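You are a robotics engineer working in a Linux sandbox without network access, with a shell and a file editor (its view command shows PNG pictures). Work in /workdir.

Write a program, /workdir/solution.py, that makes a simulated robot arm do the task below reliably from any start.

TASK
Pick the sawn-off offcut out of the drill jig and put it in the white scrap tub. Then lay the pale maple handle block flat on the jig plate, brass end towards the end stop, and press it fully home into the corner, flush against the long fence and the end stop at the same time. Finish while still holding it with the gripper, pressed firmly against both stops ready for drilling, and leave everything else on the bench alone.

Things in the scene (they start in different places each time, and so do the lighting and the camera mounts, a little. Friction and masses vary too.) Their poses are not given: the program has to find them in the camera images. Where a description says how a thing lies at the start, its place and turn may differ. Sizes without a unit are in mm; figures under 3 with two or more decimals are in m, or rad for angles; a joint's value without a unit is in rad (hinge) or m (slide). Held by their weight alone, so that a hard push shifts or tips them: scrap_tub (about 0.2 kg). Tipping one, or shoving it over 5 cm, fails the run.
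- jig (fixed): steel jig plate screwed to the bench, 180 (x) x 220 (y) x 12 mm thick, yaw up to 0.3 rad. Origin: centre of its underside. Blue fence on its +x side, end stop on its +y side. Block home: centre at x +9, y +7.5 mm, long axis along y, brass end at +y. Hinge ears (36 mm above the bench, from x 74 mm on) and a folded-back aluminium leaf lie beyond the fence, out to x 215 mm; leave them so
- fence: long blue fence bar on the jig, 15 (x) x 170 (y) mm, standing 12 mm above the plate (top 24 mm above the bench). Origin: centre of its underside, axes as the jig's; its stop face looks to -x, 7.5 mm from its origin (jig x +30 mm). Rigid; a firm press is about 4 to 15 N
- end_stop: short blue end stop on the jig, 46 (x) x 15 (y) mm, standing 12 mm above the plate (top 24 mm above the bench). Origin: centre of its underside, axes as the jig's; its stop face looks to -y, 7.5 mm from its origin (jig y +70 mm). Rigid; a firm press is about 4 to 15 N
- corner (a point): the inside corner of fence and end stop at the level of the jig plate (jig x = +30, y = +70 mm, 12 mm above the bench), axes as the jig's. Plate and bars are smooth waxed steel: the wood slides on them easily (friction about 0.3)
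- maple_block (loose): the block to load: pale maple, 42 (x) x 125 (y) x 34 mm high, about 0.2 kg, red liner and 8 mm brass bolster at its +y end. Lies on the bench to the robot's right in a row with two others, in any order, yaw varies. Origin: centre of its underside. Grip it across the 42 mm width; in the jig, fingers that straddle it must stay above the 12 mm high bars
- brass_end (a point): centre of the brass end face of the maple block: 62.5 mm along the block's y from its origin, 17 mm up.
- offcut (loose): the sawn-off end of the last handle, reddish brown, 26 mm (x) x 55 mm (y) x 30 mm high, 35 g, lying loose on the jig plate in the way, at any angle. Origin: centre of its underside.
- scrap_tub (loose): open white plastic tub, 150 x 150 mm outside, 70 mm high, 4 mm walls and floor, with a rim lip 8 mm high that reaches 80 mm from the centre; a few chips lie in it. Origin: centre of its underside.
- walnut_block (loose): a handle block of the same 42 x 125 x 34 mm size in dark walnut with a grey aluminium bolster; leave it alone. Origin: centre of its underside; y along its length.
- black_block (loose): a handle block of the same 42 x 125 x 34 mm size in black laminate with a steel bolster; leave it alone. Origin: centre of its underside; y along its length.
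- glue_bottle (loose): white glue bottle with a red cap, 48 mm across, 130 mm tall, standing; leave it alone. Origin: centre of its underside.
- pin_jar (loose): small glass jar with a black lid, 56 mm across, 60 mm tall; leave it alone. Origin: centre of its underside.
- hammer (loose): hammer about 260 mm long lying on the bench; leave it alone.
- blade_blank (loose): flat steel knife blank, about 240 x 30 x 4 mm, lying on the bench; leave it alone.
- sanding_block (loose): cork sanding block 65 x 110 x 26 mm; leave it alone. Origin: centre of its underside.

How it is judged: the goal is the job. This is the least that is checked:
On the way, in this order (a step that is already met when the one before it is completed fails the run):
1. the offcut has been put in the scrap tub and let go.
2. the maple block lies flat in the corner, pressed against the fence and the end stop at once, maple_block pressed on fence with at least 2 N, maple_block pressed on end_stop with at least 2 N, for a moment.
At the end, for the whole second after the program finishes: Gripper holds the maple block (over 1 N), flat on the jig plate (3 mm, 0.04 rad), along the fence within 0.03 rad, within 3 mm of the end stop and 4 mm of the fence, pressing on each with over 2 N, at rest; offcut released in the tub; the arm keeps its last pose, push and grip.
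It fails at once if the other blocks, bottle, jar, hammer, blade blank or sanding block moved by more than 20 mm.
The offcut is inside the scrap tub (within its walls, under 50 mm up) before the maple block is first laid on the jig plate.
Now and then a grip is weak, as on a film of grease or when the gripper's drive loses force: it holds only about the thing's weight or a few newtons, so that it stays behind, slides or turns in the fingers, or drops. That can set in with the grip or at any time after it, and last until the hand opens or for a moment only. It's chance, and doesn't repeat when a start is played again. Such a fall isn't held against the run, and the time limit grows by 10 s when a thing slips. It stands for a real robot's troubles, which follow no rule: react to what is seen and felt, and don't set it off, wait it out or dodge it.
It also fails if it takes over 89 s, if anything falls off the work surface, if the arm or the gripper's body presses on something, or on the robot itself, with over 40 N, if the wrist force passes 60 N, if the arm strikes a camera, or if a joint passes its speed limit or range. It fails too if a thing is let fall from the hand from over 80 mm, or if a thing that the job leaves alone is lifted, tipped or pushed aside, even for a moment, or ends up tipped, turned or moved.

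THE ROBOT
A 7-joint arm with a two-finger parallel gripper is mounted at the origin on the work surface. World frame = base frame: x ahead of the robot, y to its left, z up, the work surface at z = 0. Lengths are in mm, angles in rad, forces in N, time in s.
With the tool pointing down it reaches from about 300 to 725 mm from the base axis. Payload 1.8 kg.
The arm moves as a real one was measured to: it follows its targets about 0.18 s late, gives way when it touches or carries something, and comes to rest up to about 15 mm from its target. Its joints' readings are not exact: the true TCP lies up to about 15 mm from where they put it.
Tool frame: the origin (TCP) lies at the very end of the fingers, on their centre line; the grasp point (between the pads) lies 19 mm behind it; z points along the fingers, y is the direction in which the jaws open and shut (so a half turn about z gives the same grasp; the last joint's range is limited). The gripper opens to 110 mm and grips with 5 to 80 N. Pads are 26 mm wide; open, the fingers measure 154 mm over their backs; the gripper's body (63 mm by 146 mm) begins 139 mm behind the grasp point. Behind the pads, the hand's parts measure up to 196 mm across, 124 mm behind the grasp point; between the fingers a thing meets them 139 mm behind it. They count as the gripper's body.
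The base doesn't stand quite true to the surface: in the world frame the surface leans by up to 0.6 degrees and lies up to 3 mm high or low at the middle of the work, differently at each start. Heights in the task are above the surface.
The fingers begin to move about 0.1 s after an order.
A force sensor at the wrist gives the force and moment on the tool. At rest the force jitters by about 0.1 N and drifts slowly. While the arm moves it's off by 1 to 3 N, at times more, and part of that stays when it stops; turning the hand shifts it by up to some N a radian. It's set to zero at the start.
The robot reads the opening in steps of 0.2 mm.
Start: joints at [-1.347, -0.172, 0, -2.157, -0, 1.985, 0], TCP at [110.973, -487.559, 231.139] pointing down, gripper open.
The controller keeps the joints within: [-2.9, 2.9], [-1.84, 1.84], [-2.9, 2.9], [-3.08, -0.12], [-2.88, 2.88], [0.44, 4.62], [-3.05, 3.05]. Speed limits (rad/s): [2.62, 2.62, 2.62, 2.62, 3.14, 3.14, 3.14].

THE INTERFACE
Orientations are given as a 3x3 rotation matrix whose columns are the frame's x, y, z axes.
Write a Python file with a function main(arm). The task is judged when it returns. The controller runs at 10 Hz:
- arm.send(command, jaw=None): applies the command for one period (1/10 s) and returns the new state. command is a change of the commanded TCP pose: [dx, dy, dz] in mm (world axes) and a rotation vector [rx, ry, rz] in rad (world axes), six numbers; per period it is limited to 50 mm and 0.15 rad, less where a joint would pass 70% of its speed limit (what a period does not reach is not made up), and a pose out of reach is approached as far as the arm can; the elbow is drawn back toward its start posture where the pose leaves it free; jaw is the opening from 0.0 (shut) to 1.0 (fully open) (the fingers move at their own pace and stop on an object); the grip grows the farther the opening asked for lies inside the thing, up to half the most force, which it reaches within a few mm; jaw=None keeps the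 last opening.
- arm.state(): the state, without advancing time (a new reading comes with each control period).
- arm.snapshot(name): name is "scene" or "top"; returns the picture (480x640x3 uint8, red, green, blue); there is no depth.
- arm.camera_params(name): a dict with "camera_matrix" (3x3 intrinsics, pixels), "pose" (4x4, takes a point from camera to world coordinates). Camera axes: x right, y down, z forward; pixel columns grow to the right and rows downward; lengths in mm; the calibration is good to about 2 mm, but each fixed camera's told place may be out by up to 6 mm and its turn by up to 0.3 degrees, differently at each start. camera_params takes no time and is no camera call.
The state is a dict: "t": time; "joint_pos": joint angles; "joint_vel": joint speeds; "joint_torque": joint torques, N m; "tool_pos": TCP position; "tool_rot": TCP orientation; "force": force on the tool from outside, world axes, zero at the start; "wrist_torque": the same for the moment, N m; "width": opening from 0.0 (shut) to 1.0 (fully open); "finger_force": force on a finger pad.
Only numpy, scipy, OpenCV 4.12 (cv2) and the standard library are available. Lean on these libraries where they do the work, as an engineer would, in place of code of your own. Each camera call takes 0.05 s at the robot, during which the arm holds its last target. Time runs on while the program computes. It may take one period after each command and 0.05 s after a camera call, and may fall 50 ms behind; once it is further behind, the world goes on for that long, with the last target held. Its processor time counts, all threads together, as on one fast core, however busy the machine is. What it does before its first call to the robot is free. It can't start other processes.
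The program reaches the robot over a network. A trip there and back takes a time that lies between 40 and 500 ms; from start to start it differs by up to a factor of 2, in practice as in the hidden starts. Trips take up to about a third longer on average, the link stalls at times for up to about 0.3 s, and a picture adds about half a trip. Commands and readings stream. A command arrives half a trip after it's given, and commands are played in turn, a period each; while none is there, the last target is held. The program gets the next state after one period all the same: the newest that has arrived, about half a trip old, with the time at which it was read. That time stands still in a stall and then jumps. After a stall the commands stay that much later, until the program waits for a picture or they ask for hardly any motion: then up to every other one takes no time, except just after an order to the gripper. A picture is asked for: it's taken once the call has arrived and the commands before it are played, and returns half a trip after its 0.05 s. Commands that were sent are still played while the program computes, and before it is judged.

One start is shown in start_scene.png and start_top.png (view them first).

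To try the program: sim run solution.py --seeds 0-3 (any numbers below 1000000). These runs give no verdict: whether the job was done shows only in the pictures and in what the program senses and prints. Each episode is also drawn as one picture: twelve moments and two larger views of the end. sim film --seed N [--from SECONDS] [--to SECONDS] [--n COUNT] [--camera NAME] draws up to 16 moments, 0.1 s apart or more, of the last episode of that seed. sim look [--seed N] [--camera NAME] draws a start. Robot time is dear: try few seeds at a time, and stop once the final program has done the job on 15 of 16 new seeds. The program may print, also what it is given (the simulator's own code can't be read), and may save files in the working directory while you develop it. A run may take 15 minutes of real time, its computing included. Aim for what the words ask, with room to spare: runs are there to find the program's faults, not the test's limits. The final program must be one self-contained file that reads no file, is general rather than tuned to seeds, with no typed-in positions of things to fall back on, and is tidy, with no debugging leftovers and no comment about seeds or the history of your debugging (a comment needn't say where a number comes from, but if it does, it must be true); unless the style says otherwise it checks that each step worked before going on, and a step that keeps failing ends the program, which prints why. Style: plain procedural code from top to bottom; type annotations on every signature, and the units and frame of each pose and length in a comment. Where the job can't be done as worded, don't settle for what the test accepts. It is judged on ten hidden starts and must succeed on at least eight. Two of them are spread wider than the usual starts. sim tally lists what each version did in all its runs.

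View /workdir/start_scene.png

View /workdir/start_top.png

```bash
cd /workdir; ls -la; sim --help; sim run --help; sim look --help; sim film --help; nproc; python3 -V
```

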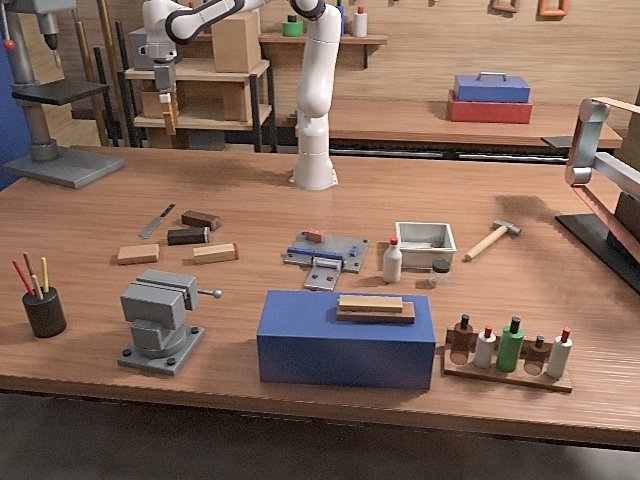

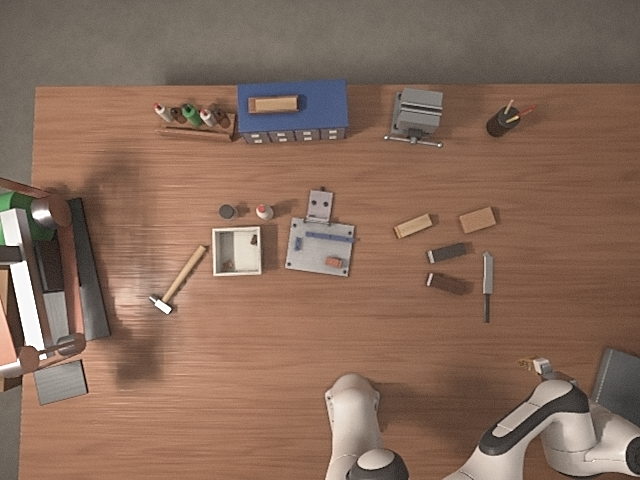

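```text
total 948
drwxr-xr-x  3 agent agent   4096 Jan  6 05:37 .
drwxr-xr-x 23 root  root    4096 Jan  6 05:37 ..
drwxr-xr-x  2 agent agent   4096 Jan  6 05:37 pics
-rw-r--r--  1 agent agent 500936 Jan  1  1970 start_scene.png
-rw-r--r--  1 agent agent 452684 Jan  1  1970 start_top.png
usage: sim [-h] {run,look,film,tally} ...

positional arguments:
  {run,look,film,tally}

options:
  -h, --help            show this help message and exit
usage: sim run [-h] [--seeds SEEDS] [--film] program

positional arguments:
  program

options:
  -h, --help     show this help message and exit
  --seeds SEEDS
  --film
usage: sim look [-h] [--seed SEED] [--camera CAMERA]

options:
  -h, --help       show this help message and exit
  --seed SEED
  --camera CAMERA
usage: sim film [-h] [--seed SEED] [--from START] [--to STOP] [--n N]
                [--camera CAMERA]

options:
  -h, --help       show this help message and exit
  --seed SEED
  --from START
  --to STOP
  --n N
  --camera CAMERA
4
Python 3.13.15
```

```bash
cd /workdir; sim look --seed 1; sim look --seed 1 --camera top; ls -la pics; sim tally
mkdir -p data; cat > grab.py <<'E'
import numpy as np, cv2, time, pickle
def main(arm):
    s=arm.state(); print(s)
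    d={}
    for n in ("top","scene"):
        d[n]=[arm.snapshot(n) for i in range(3)]; d[n+"_p"]=arm.camera_params(n); print(d[n+"_p"], arm.state()['t'])
    pickle.dump(d,open("data/g%d.pkl"%int(time.time()*1000),"wb"))
E
sim run grab.py --seeds 0; ls data pics
```

```text
picture: /workdir/pics/look_1.png
picture: /workdir/pics/look_2.png
total 916
drwxr-xr-x 2 agent agent   4096 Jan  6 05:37 .
drwxr-xr-x 3 agent agent   4096 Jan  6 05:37 ..
-rw-r--r-- 1 agent agent 471910 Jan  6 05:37 look_1.png
-rw-r--r-- 1 agent agent 451475 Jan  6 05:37 look_2.png
no runs yet
seed 0: ran (2.68 s)
  peaks (forces smoothed over 0.04 s; joint_speed as a share of its limit): {'wrist_N': 0.15, 'joint_speed': 0.0}
  printed:
    {'t': 0.0, 'joint_pos': array([-1.34700479e+00, -1.72934868e-01,  9.20472516e-06, -2.15586124e+00,
           -2.56267425e-08,  1.98499990e+00,  9.20742571e-06]), 'joint_vel': array([-0.00273383, -0.00107669, -0.00227014,  0.00026634,  0.00137638,
            0.00391804,  0.00034557]), 'joint_torque': array([ -0.05423276, -26.51806129,  -0.19995805,  24.92210178,
             0.76781089,   2.59432125,   0.15567132]), 'tool_pos': array([ 111.08152591, -488.02774563,  232.14234651]), 'tool_rot': array([[ 2.21927593e-01, -9.75063041e-01,  4.58623455e-04],
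           [-9.75060944e-01, -2.21928067e-01, -2.02216451e-03],
           [ 2.07351930e-03,  1.58828474e-06, -9.99997850e-01]]), 'force': array([0., 0., 0.]), 'wrist_torque': array([-0.00153233, -0.00099117, -0.00230487]), 'finger_force': 0.0, 'width': 1.0005882352941176}
    {'camera_matrix': array([[397.97541164,   0.        , 322.00213585],
           [  0.        , 397.97541164, 237.19680515],
           [  0.        ,   0.        ,   1.        ]]), 'pose': array([[ 1.11004331e-02, -9.96786613e-01,  7.93298662e-02,
             4.34915822e+02],
           [-9.99920649e-01, -1.05926844e-02,  6.81844429e-03,
             7.37519230e+01],
           [-5.95621775e-03, -7.93992590e-02, -9.96825101e-01,
             1.41175514e+03],
           [ 0.00000000e+00,  0.00000000e+00,  0.00000000e+00,
             1.00000000e+00]])} 0.6083
    {'camera_matrix': array([[535.5116703 ,   0.        , 321.07677133],
           [  0.        , 535.5116703 , 240.58203621],
           [  0.        ,   0.        ,   1.        ]]), 'pose': array([[-1.27698593e-01,  5.03397295e-01, -8.54566693e-01,
             1.86804404e+03],
           [ 9.91723087e-01,  7.64108555e-02, -1.03182848e-01,
             2.40938808e+02],
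           [ 1.33562055e-02, -8.60669823e-01, -5.08988278e-01,
             8.34776751e+02],
           [ 0.00000000e+00,  0.00000000e+00,  0.00000000e+00,
             1.00000000e+00]])} 1.325
1 run
data:
g1799213879021.pkl

pics:
look_1.png
look_2.png
```

```bash
cd /workdir; cat > grab.py <<'E'
import numpy as np, cv2, time, pickle, os
def main(arm):
    d={}
    for n in ("top","scene"):
        d[n]=[arm.snapshot(n) for i in range(3)]; d[n+"_p"]=arm.camera_params(n)
    f="data/g%d.pkl"%int(time.time()*1000)
    pickle.dump(d,open(f,"wb")); print(f, d["top_p"]["pose"][:3,3].round(), d["scene_p"]["pose"][:3,3].round(),arm.state()['t'])
E
mv data/g*.pkl data/s0.pkl; time sim run grab.py --seeds 1-7 > log; cat log | grep data/; python3 - <<'E'
import re,os
t=open('/workdir/log').read()
for m in re.finditer(r'seed (\d+):.*?(data/g\d+.pkl)',t,re.S): os.rename(m[2],'data/s%s.pkl'%m[1])
import pickle,cv2,numpy as np
T=[];S=[]
for i in range(8):
    d=pickle.load(open(f'data/s{i}.pkl','rb'))
    T.append(cv2.resize(d['top'][0][140:360,170:550,::-1],None,fx=2.4,fy=2.4,interpolation=cv2.INTER_CUBIC))
    S.append(cv2.resize(d['scene'][0][150:370,100:480,::-1],None,fx=2.4,fy=2.4,interpolation=cv2.INTER_CUBIC))
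    print(np.std(d['top'][0].astype(float)-d['top'][1]))
for n,L in (('T',T),('S',S)):
    cv2.imwrite(f'pics/{n}.png',np.vstack([np.hstack(L[i:i+2]) for i in range(0,8,2)]))
E
```

View /workdir/pics/T.png

View /workdir/pics/S.png

```text
    data/g1799213897588.pkl [ 446.  103. 1392.] [1859.  267.  821.] 1.3417
    data/g1799213897850.pkl [ 429.   64. 1391.] [1839.  266.  829.] 1.3167
    data/g1799213897922.pkl [ 447.   66. 1422.] [1849.  269.  838.] 1.0
    data/g1799213897993.pkl [ 459.   76. 1418.] [1886.  264.  816.] 1.075
    data/g1799213901379.pkl [ 438.   69. 1422.] [1880.  260.  828.] 1.5833
    data/g1799213901377.pkl [ 440.   84. 1392.] [1876.  272.  830.] 1.4583
    data/g1799213901316.pkl [ 412.   70. 1400.] [1839.  245.  815.] 1.1167
4.30322873989
4.124256961710731
4.268277855237872
4.179313793209962
4.215655694076717
4.247552076965603
4.450910389864798
4.058102718971534

real	0m7.565s
user	0m0.019s
sys	0m0.008s
```

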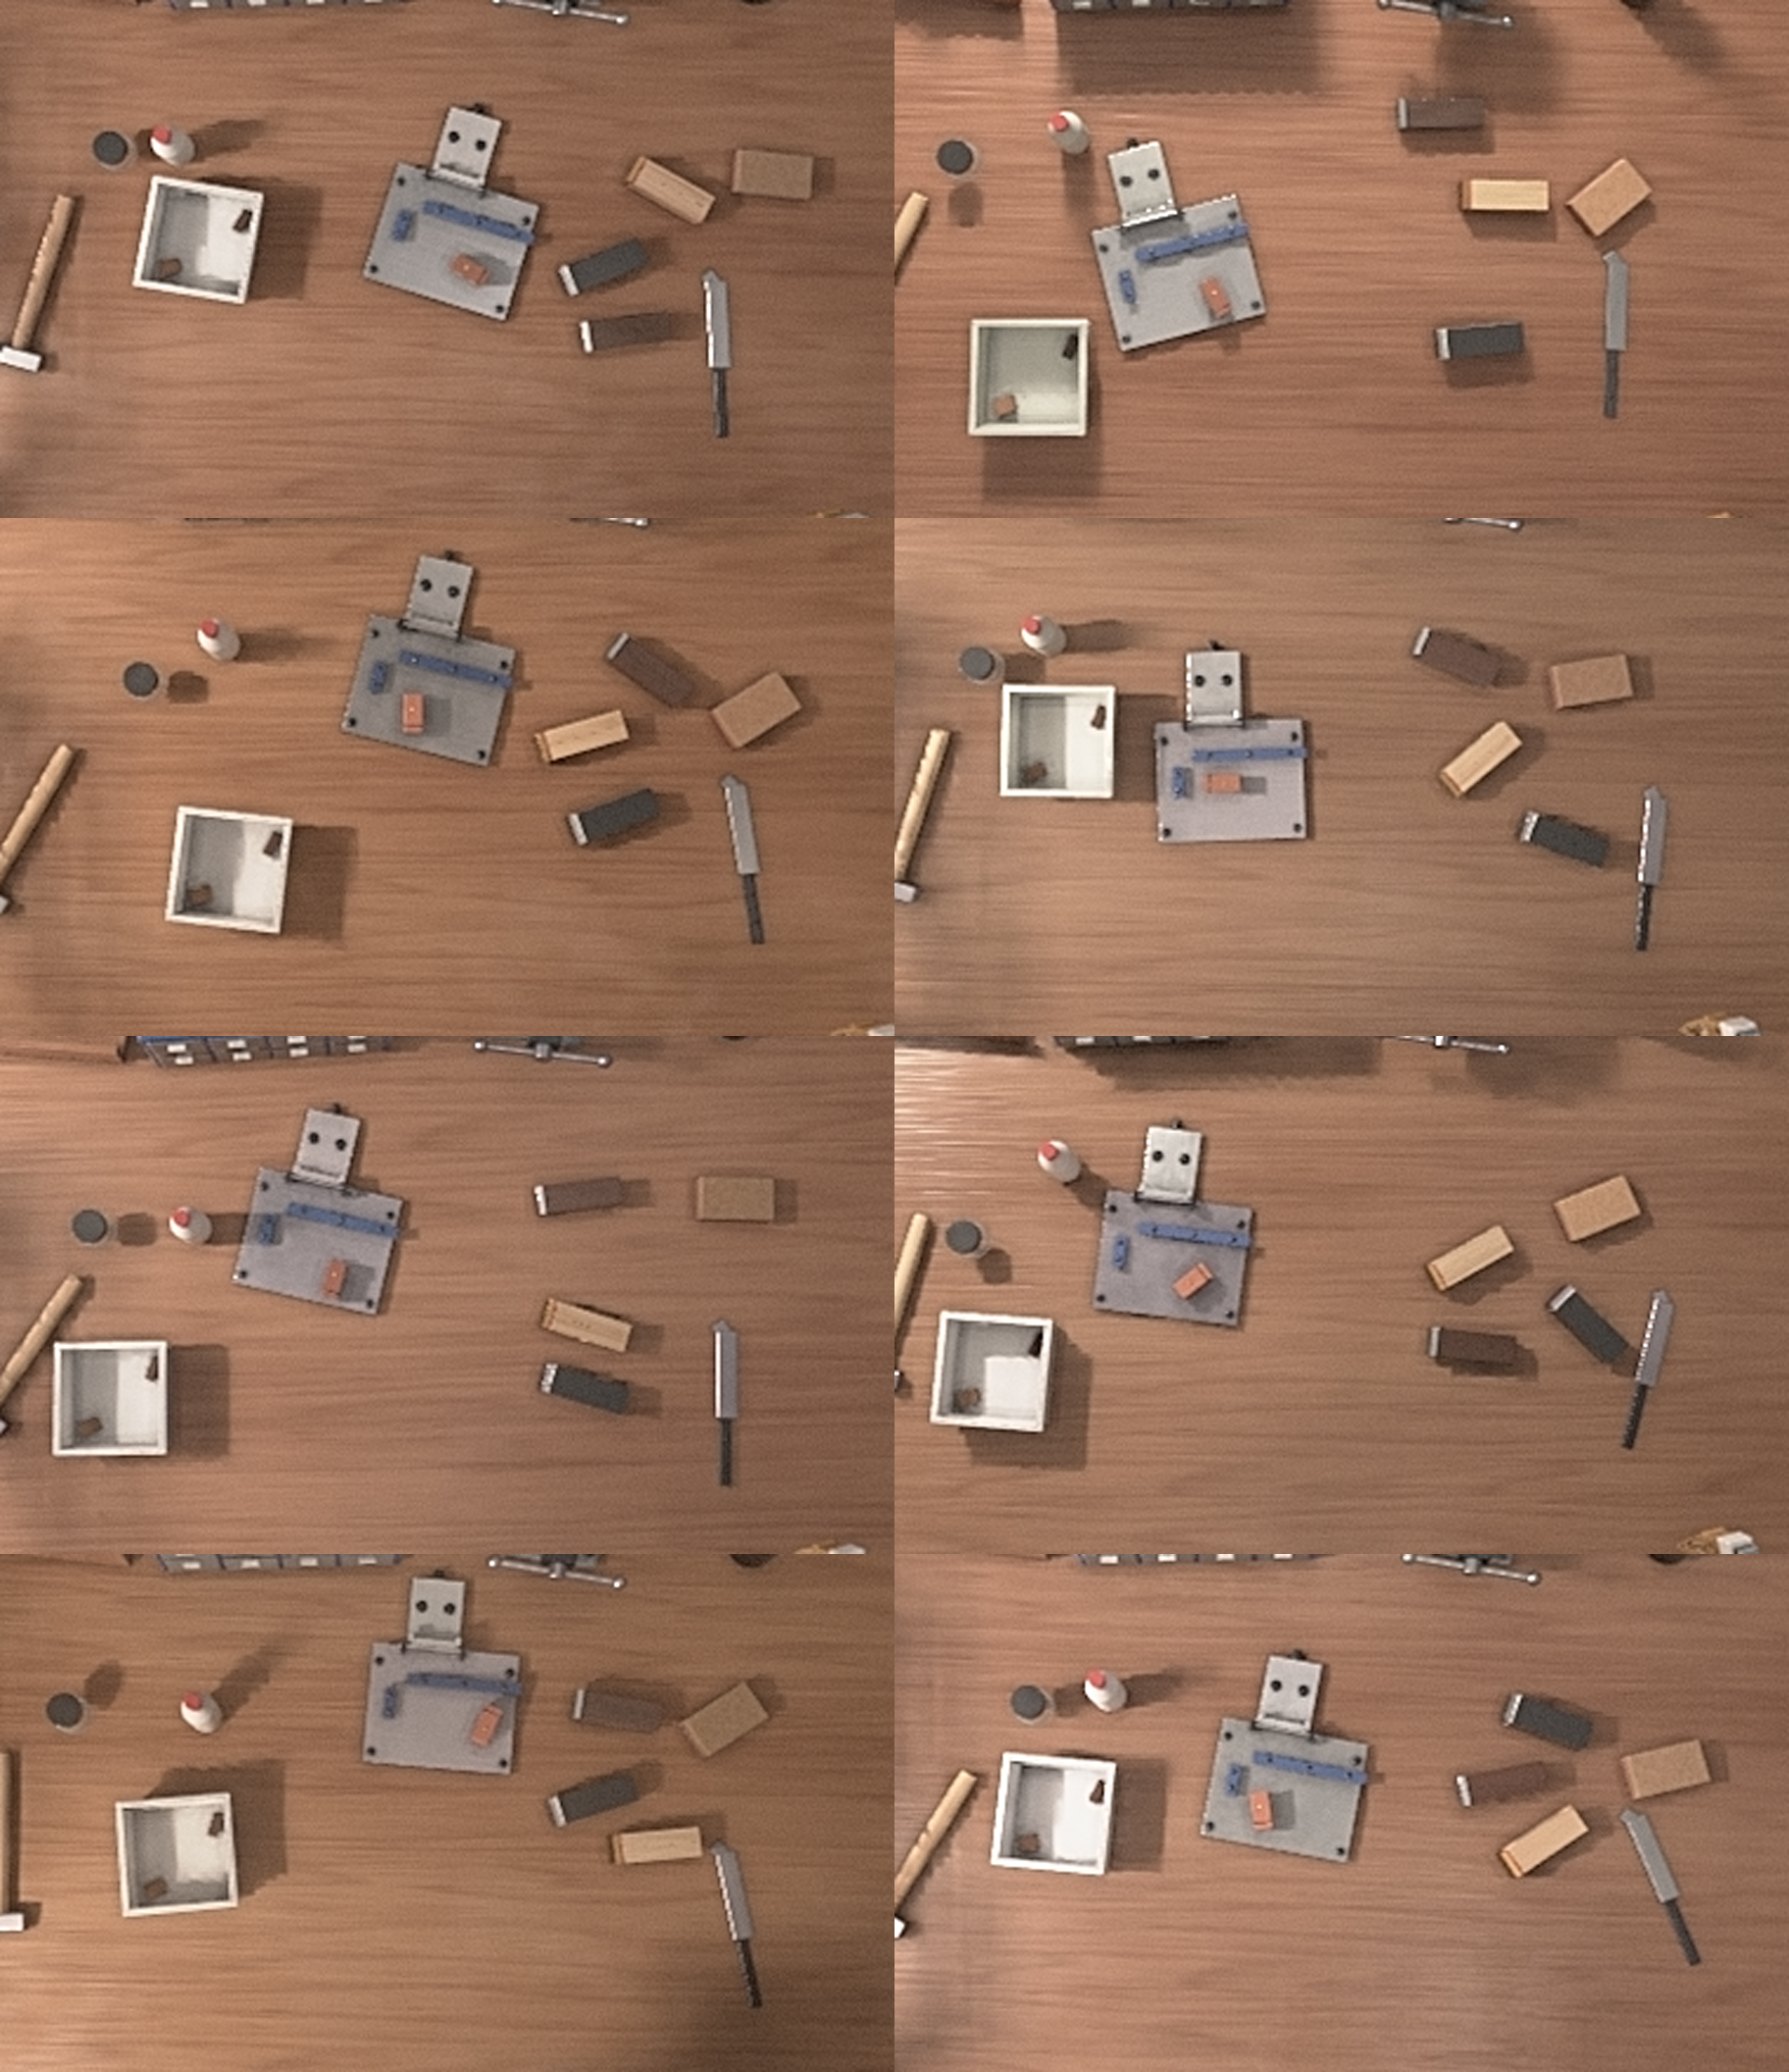

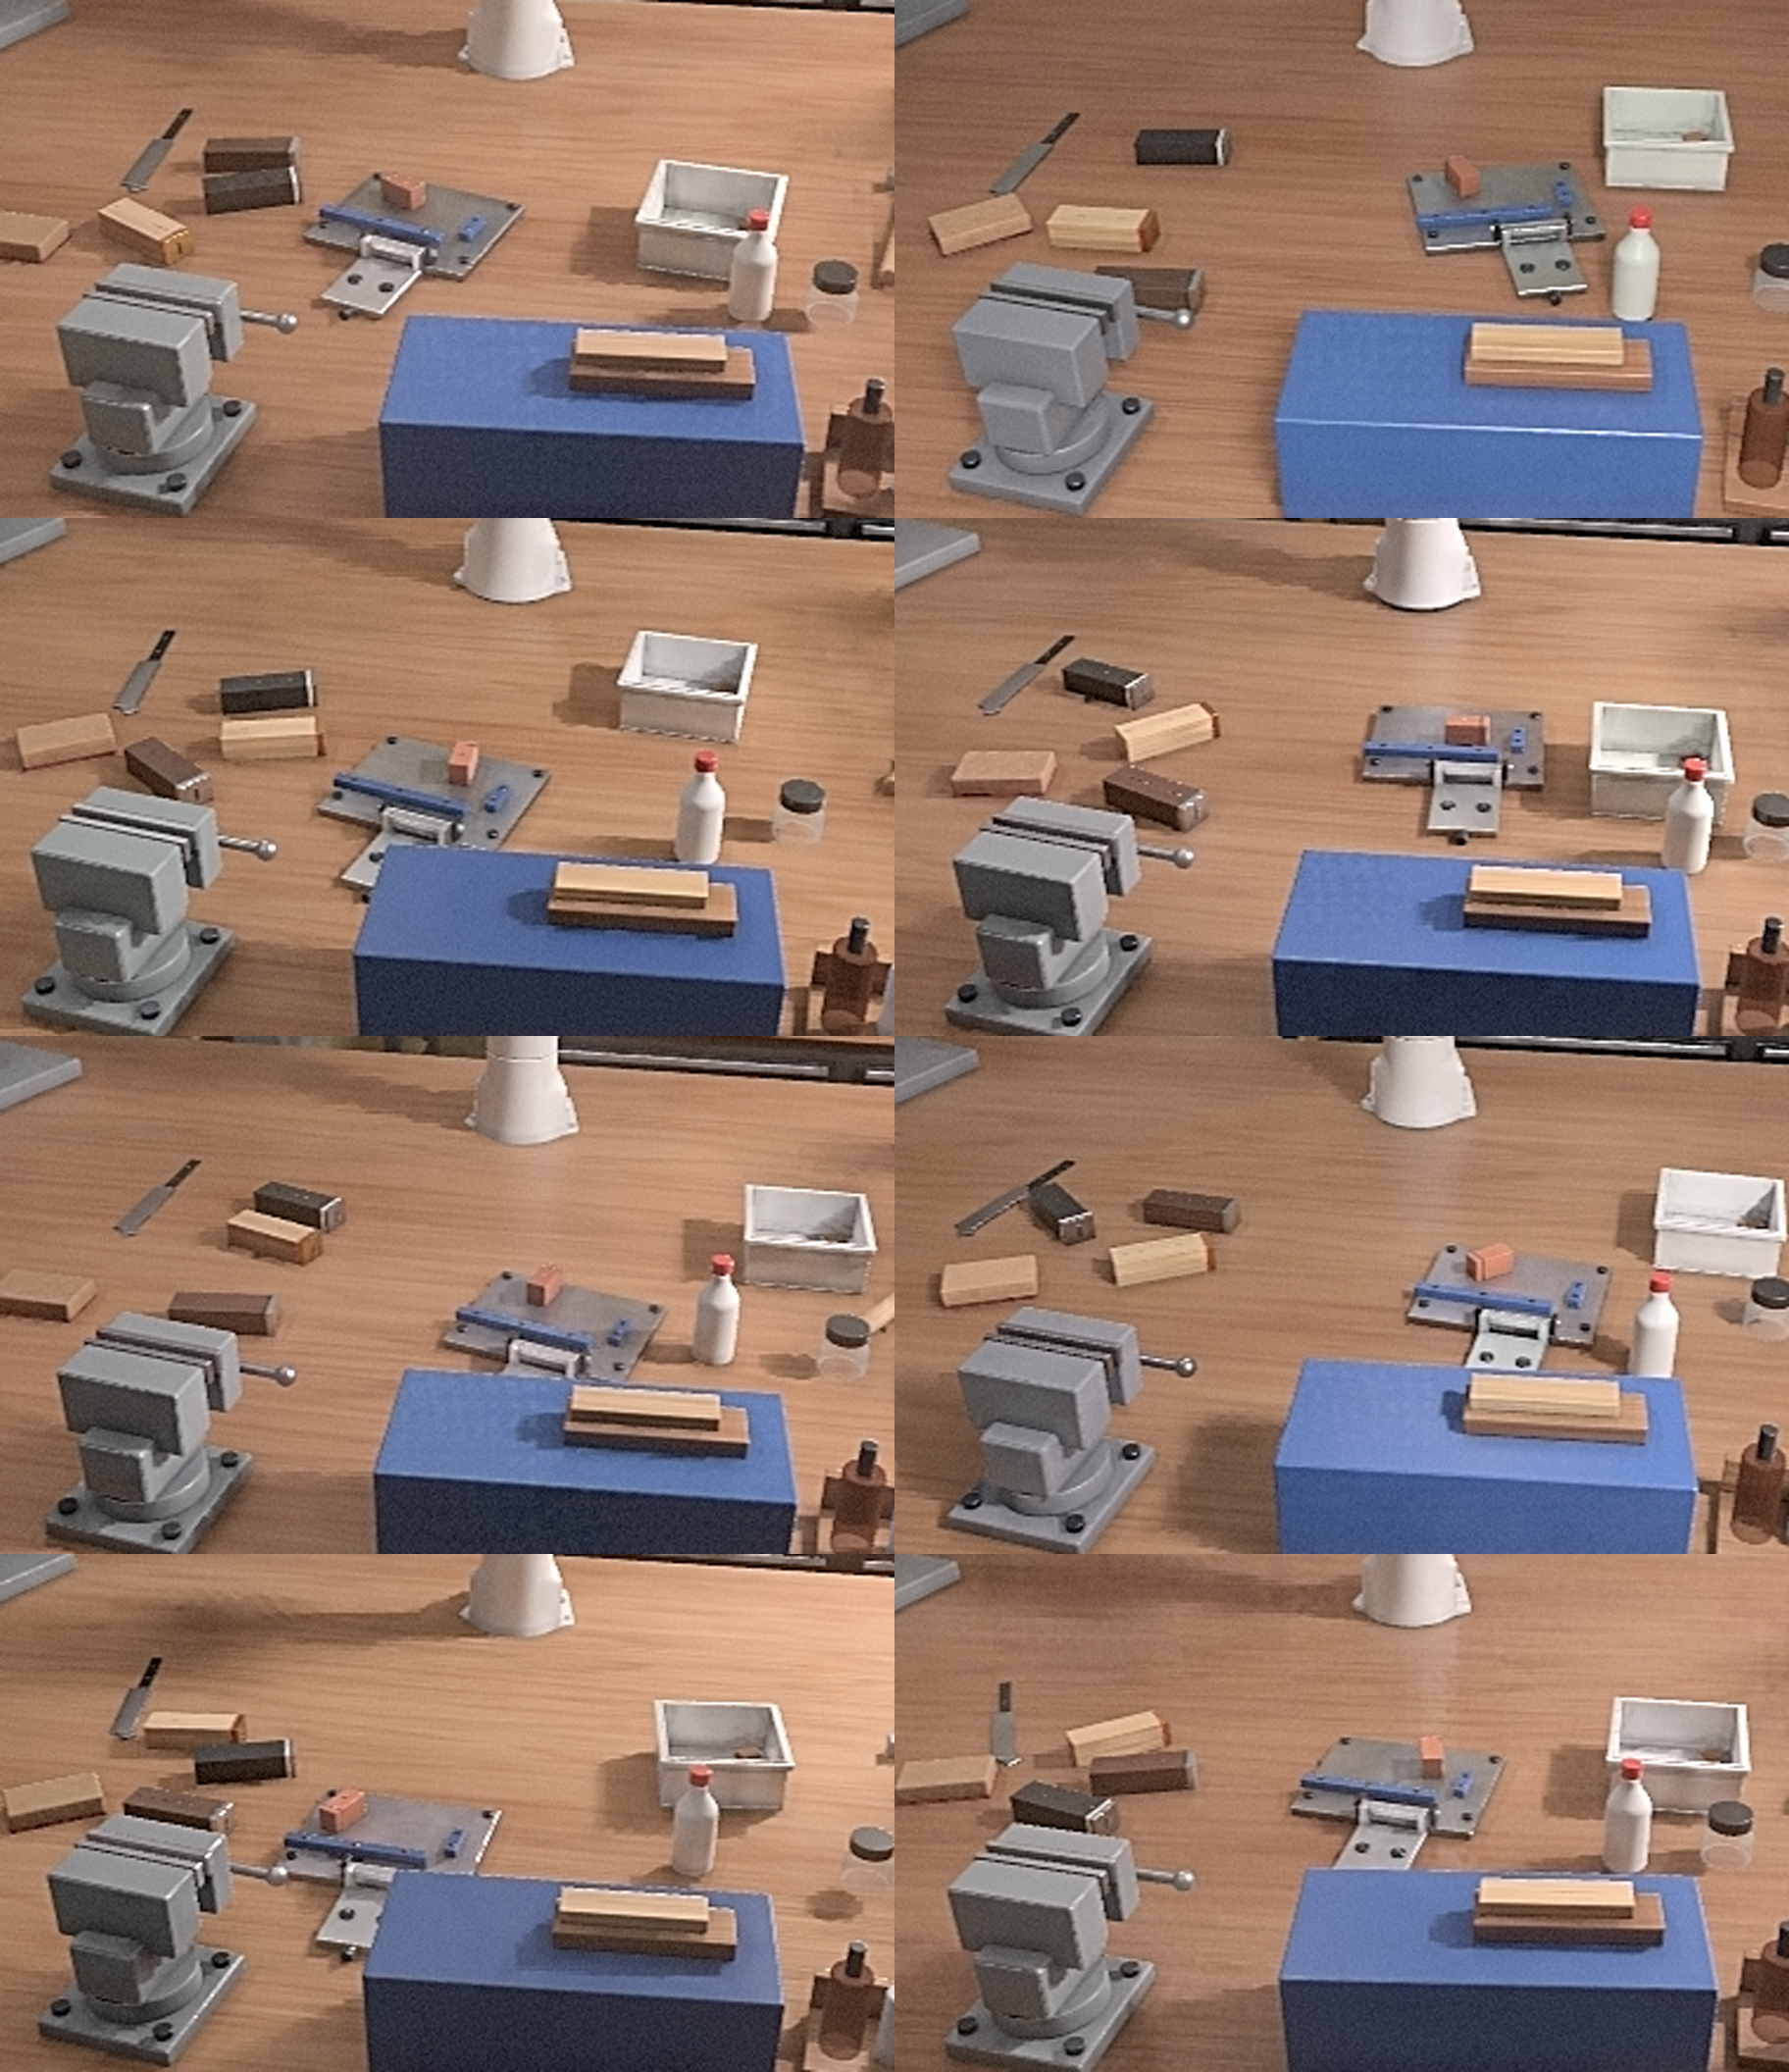

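```bash
cd /workdir; cat > exp1.py <<'E'
import numpy as np, cv2, time, pickle
from scipy.spatial.transform import Rotation as Rot
def main(arm):
    s=arm.state(); P=s['tool_pos'].copy(); R=s['tool_rot'].copy(); log=[]; pics=[]
    def step(p,r,jaw=None):
        nonlocal P,R
        s=arm.send(np.r_[p-P,Rot.from_matrix(r@R.T).as_rotvec()],jaw); P=p.copy();R=r.copy(); log.append((P,R,s)); return s
    def down(yaw): return Rot.from_euler('z',yaw).as_matrix()@np.array([[0,-1,0],[-1,0,0],[0,0,-1.]])
    def go(p,yaw,v=300,jaw=None,wait=10):
        p=np.array(p,float);p0=P.copy();r0=R.copy();rv=Rot.from_matrix(down(yaw)@r0.T).as_rotvec()
        n=int(max(np.linalg.norm(p-p0)/v*15,np.linalg.norm(rv)/0.07,3))
        for i in range(1,n+1):
            u=i/n;u=u*u*(3-2*u); step(p0+u*(p-p0),Rot.from_rotvec(u*rv).as_matrix()@r0,jaw)
        for i in range(wait): s=step(P,R)
        print(round(s['t'],1),p,(s['tool_pos']-P).round(1),Rot.from_matrix(s['tool_rot']@R.T).as_rotvec().round(3),s['force'].round(1),s['joint_pos'].round(2))
    def snap(): pics.append((arm.snapshot('top'),arm.snapshot('scene'),arm.state()))
    snap()
    go([400,-250,200],0); snap()
    go([500,-250,90],0,jaw=0.7); snap()
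    go([500,-250,90],0,jaw=0.0); snap()
    go([500,0,90],1.57,jaw=1.0); snap()
    go([500,0,90],1.57,jaw=0.0); snap()
    go([350,-100,90],0); 
    go([350,-100,30],0); snap()
    f0=log[-1][2]['force']
    for i in range(80):
        s=step(P+[0,0,-1.5],R)
        if s['force'][2]-f0[2]>12: break
    for i in range(10): step(P,R)
    snap()
    go([350,-100,30],0)
    for k in range(3):
        for sg in (1,-1):
            for i in range(20): step(P+sg*np.eye(3)[k]*1.0,R)
            for i in range(6): step(P,R)
    pickle.dump((log,pics,arm.camera_params('top'),arm.camera_params('scene')),open('data/e1.pkl','wb'))
E
sim run exp1.py --seeds 1; python3 - <<'E'
import pickle,cv2,numpy as np
log,pics,ct,cs=pickle.load(open('/workdir/data/e1.pkl','rb'))
rows=[]
for im,c in ((0,ct),(1,cs)):
  L=[]
  for p in pics:
    q=np.linalg.inv(c['pose'])@np.r_[p[2]['tool_pos'],1];u=c['camera_matrix']@q[:3];u=u[:2]/u[2]
    A=np.array([[4,0,220-4*u[0]],[0,4,(380 if im else 260)-4*u[1]]]);I=cv2.warpAffine(p[im][:,:,::-1],A,(440,500),flags=cv2.INTER_CUBIC)
    cv2.circle(I,(220,380 if im else 260),3,(0,255,0),-1);L.append(I)
  rows+=[np.hstack(L[:4]),np.hstack(L[4:8])]
cv2.imwrite('/workdir/pics/g.png',np.vstack(rows))
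E
python3 -c "import matplotlib; print('mpl')"
```

View /workdir/pics/g.png

```text
seed 1: ran (41.13 s)
  peaks (forces smoothed over 0.04 s; joint_speed as a share of its limit): {'wrist_N': 18.15, 'joint_speed': 0.32}
  printed:
    3.2 [ 400. -250.  200.] [-5.5  4.8  0. ] [ 0.007 -0.003  0.011] [ 0.1 -0.1 -0.3] [-0.88 -0.27  0.3  -2.32  0.1   2.06  0.93]
    5.4 [ 500. -250.   90.] [-1.3  3.6 -3.1] [ 0.01  -0.006  0.01 ] [-0.2  0.2  0. ] [-0.67  0.15  0.21 -2.16 -0.03  2.31  1.12]
    7.2 [ 500. -250.   90.] [-2.5  1.  -3.7] [0.   0.   0.01] [-0.2  0.2 -0.1] [-0.6   0.15  0.13 -2.16 -0.03  2.31  1.12]
    10.9 [500.   0.  90.] [ 6.2 -2.7 -2.5] [-0.015  0.013 -0.018] [0.6 1.4 0.2] [-0.19  0.03  0.19 -2.32 -0.03  2.33  0.04]
    12.7 [500.   0.  90.] [ 6.2 -3.1 -2.5] [-0.017  0.013 -0.018] [0.5 1.1 0.2] [-0.12  0.03  0.12 -2.32 -0.03  2.33  0.04]
    16.4 [ 350. -100.   90.] [ 3.8 -2.8 -2.2] [-0.005  0.019  0.022] [-0.3 -0.   0.1] [-0.31 -0.38  0.03 -2.75  0.    2.36  1.27]
    17.7 [ 350. -100.   30.] [-2.2 -1.  -2.2] [-0.002  0.012  0.019] [ 0.1  0.3 -0. ] [-0.31 -0.24  0.03 -2.82  0.    2.57  1.27]
    24.0 [ 350. -100.   30.] [ 1.6 -3.1 -5.1] [-0.004 -0.003  0.015] [ 0.2  0.1 -0.1] [-0.3  -0.23  0.02 -2.83  0.    2.6   1.27]
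seed 1 drawn, picture: /workdir/pics/film_9_1.png
1 run
Traceback (most recent call last):
  File "<string>", line 1, in <module>
    import matplotlib; print('mpl')
    ^^^^^^^^^^^^^^^^^
ModuleNotFoundError: No module named 'matplotlib'
```

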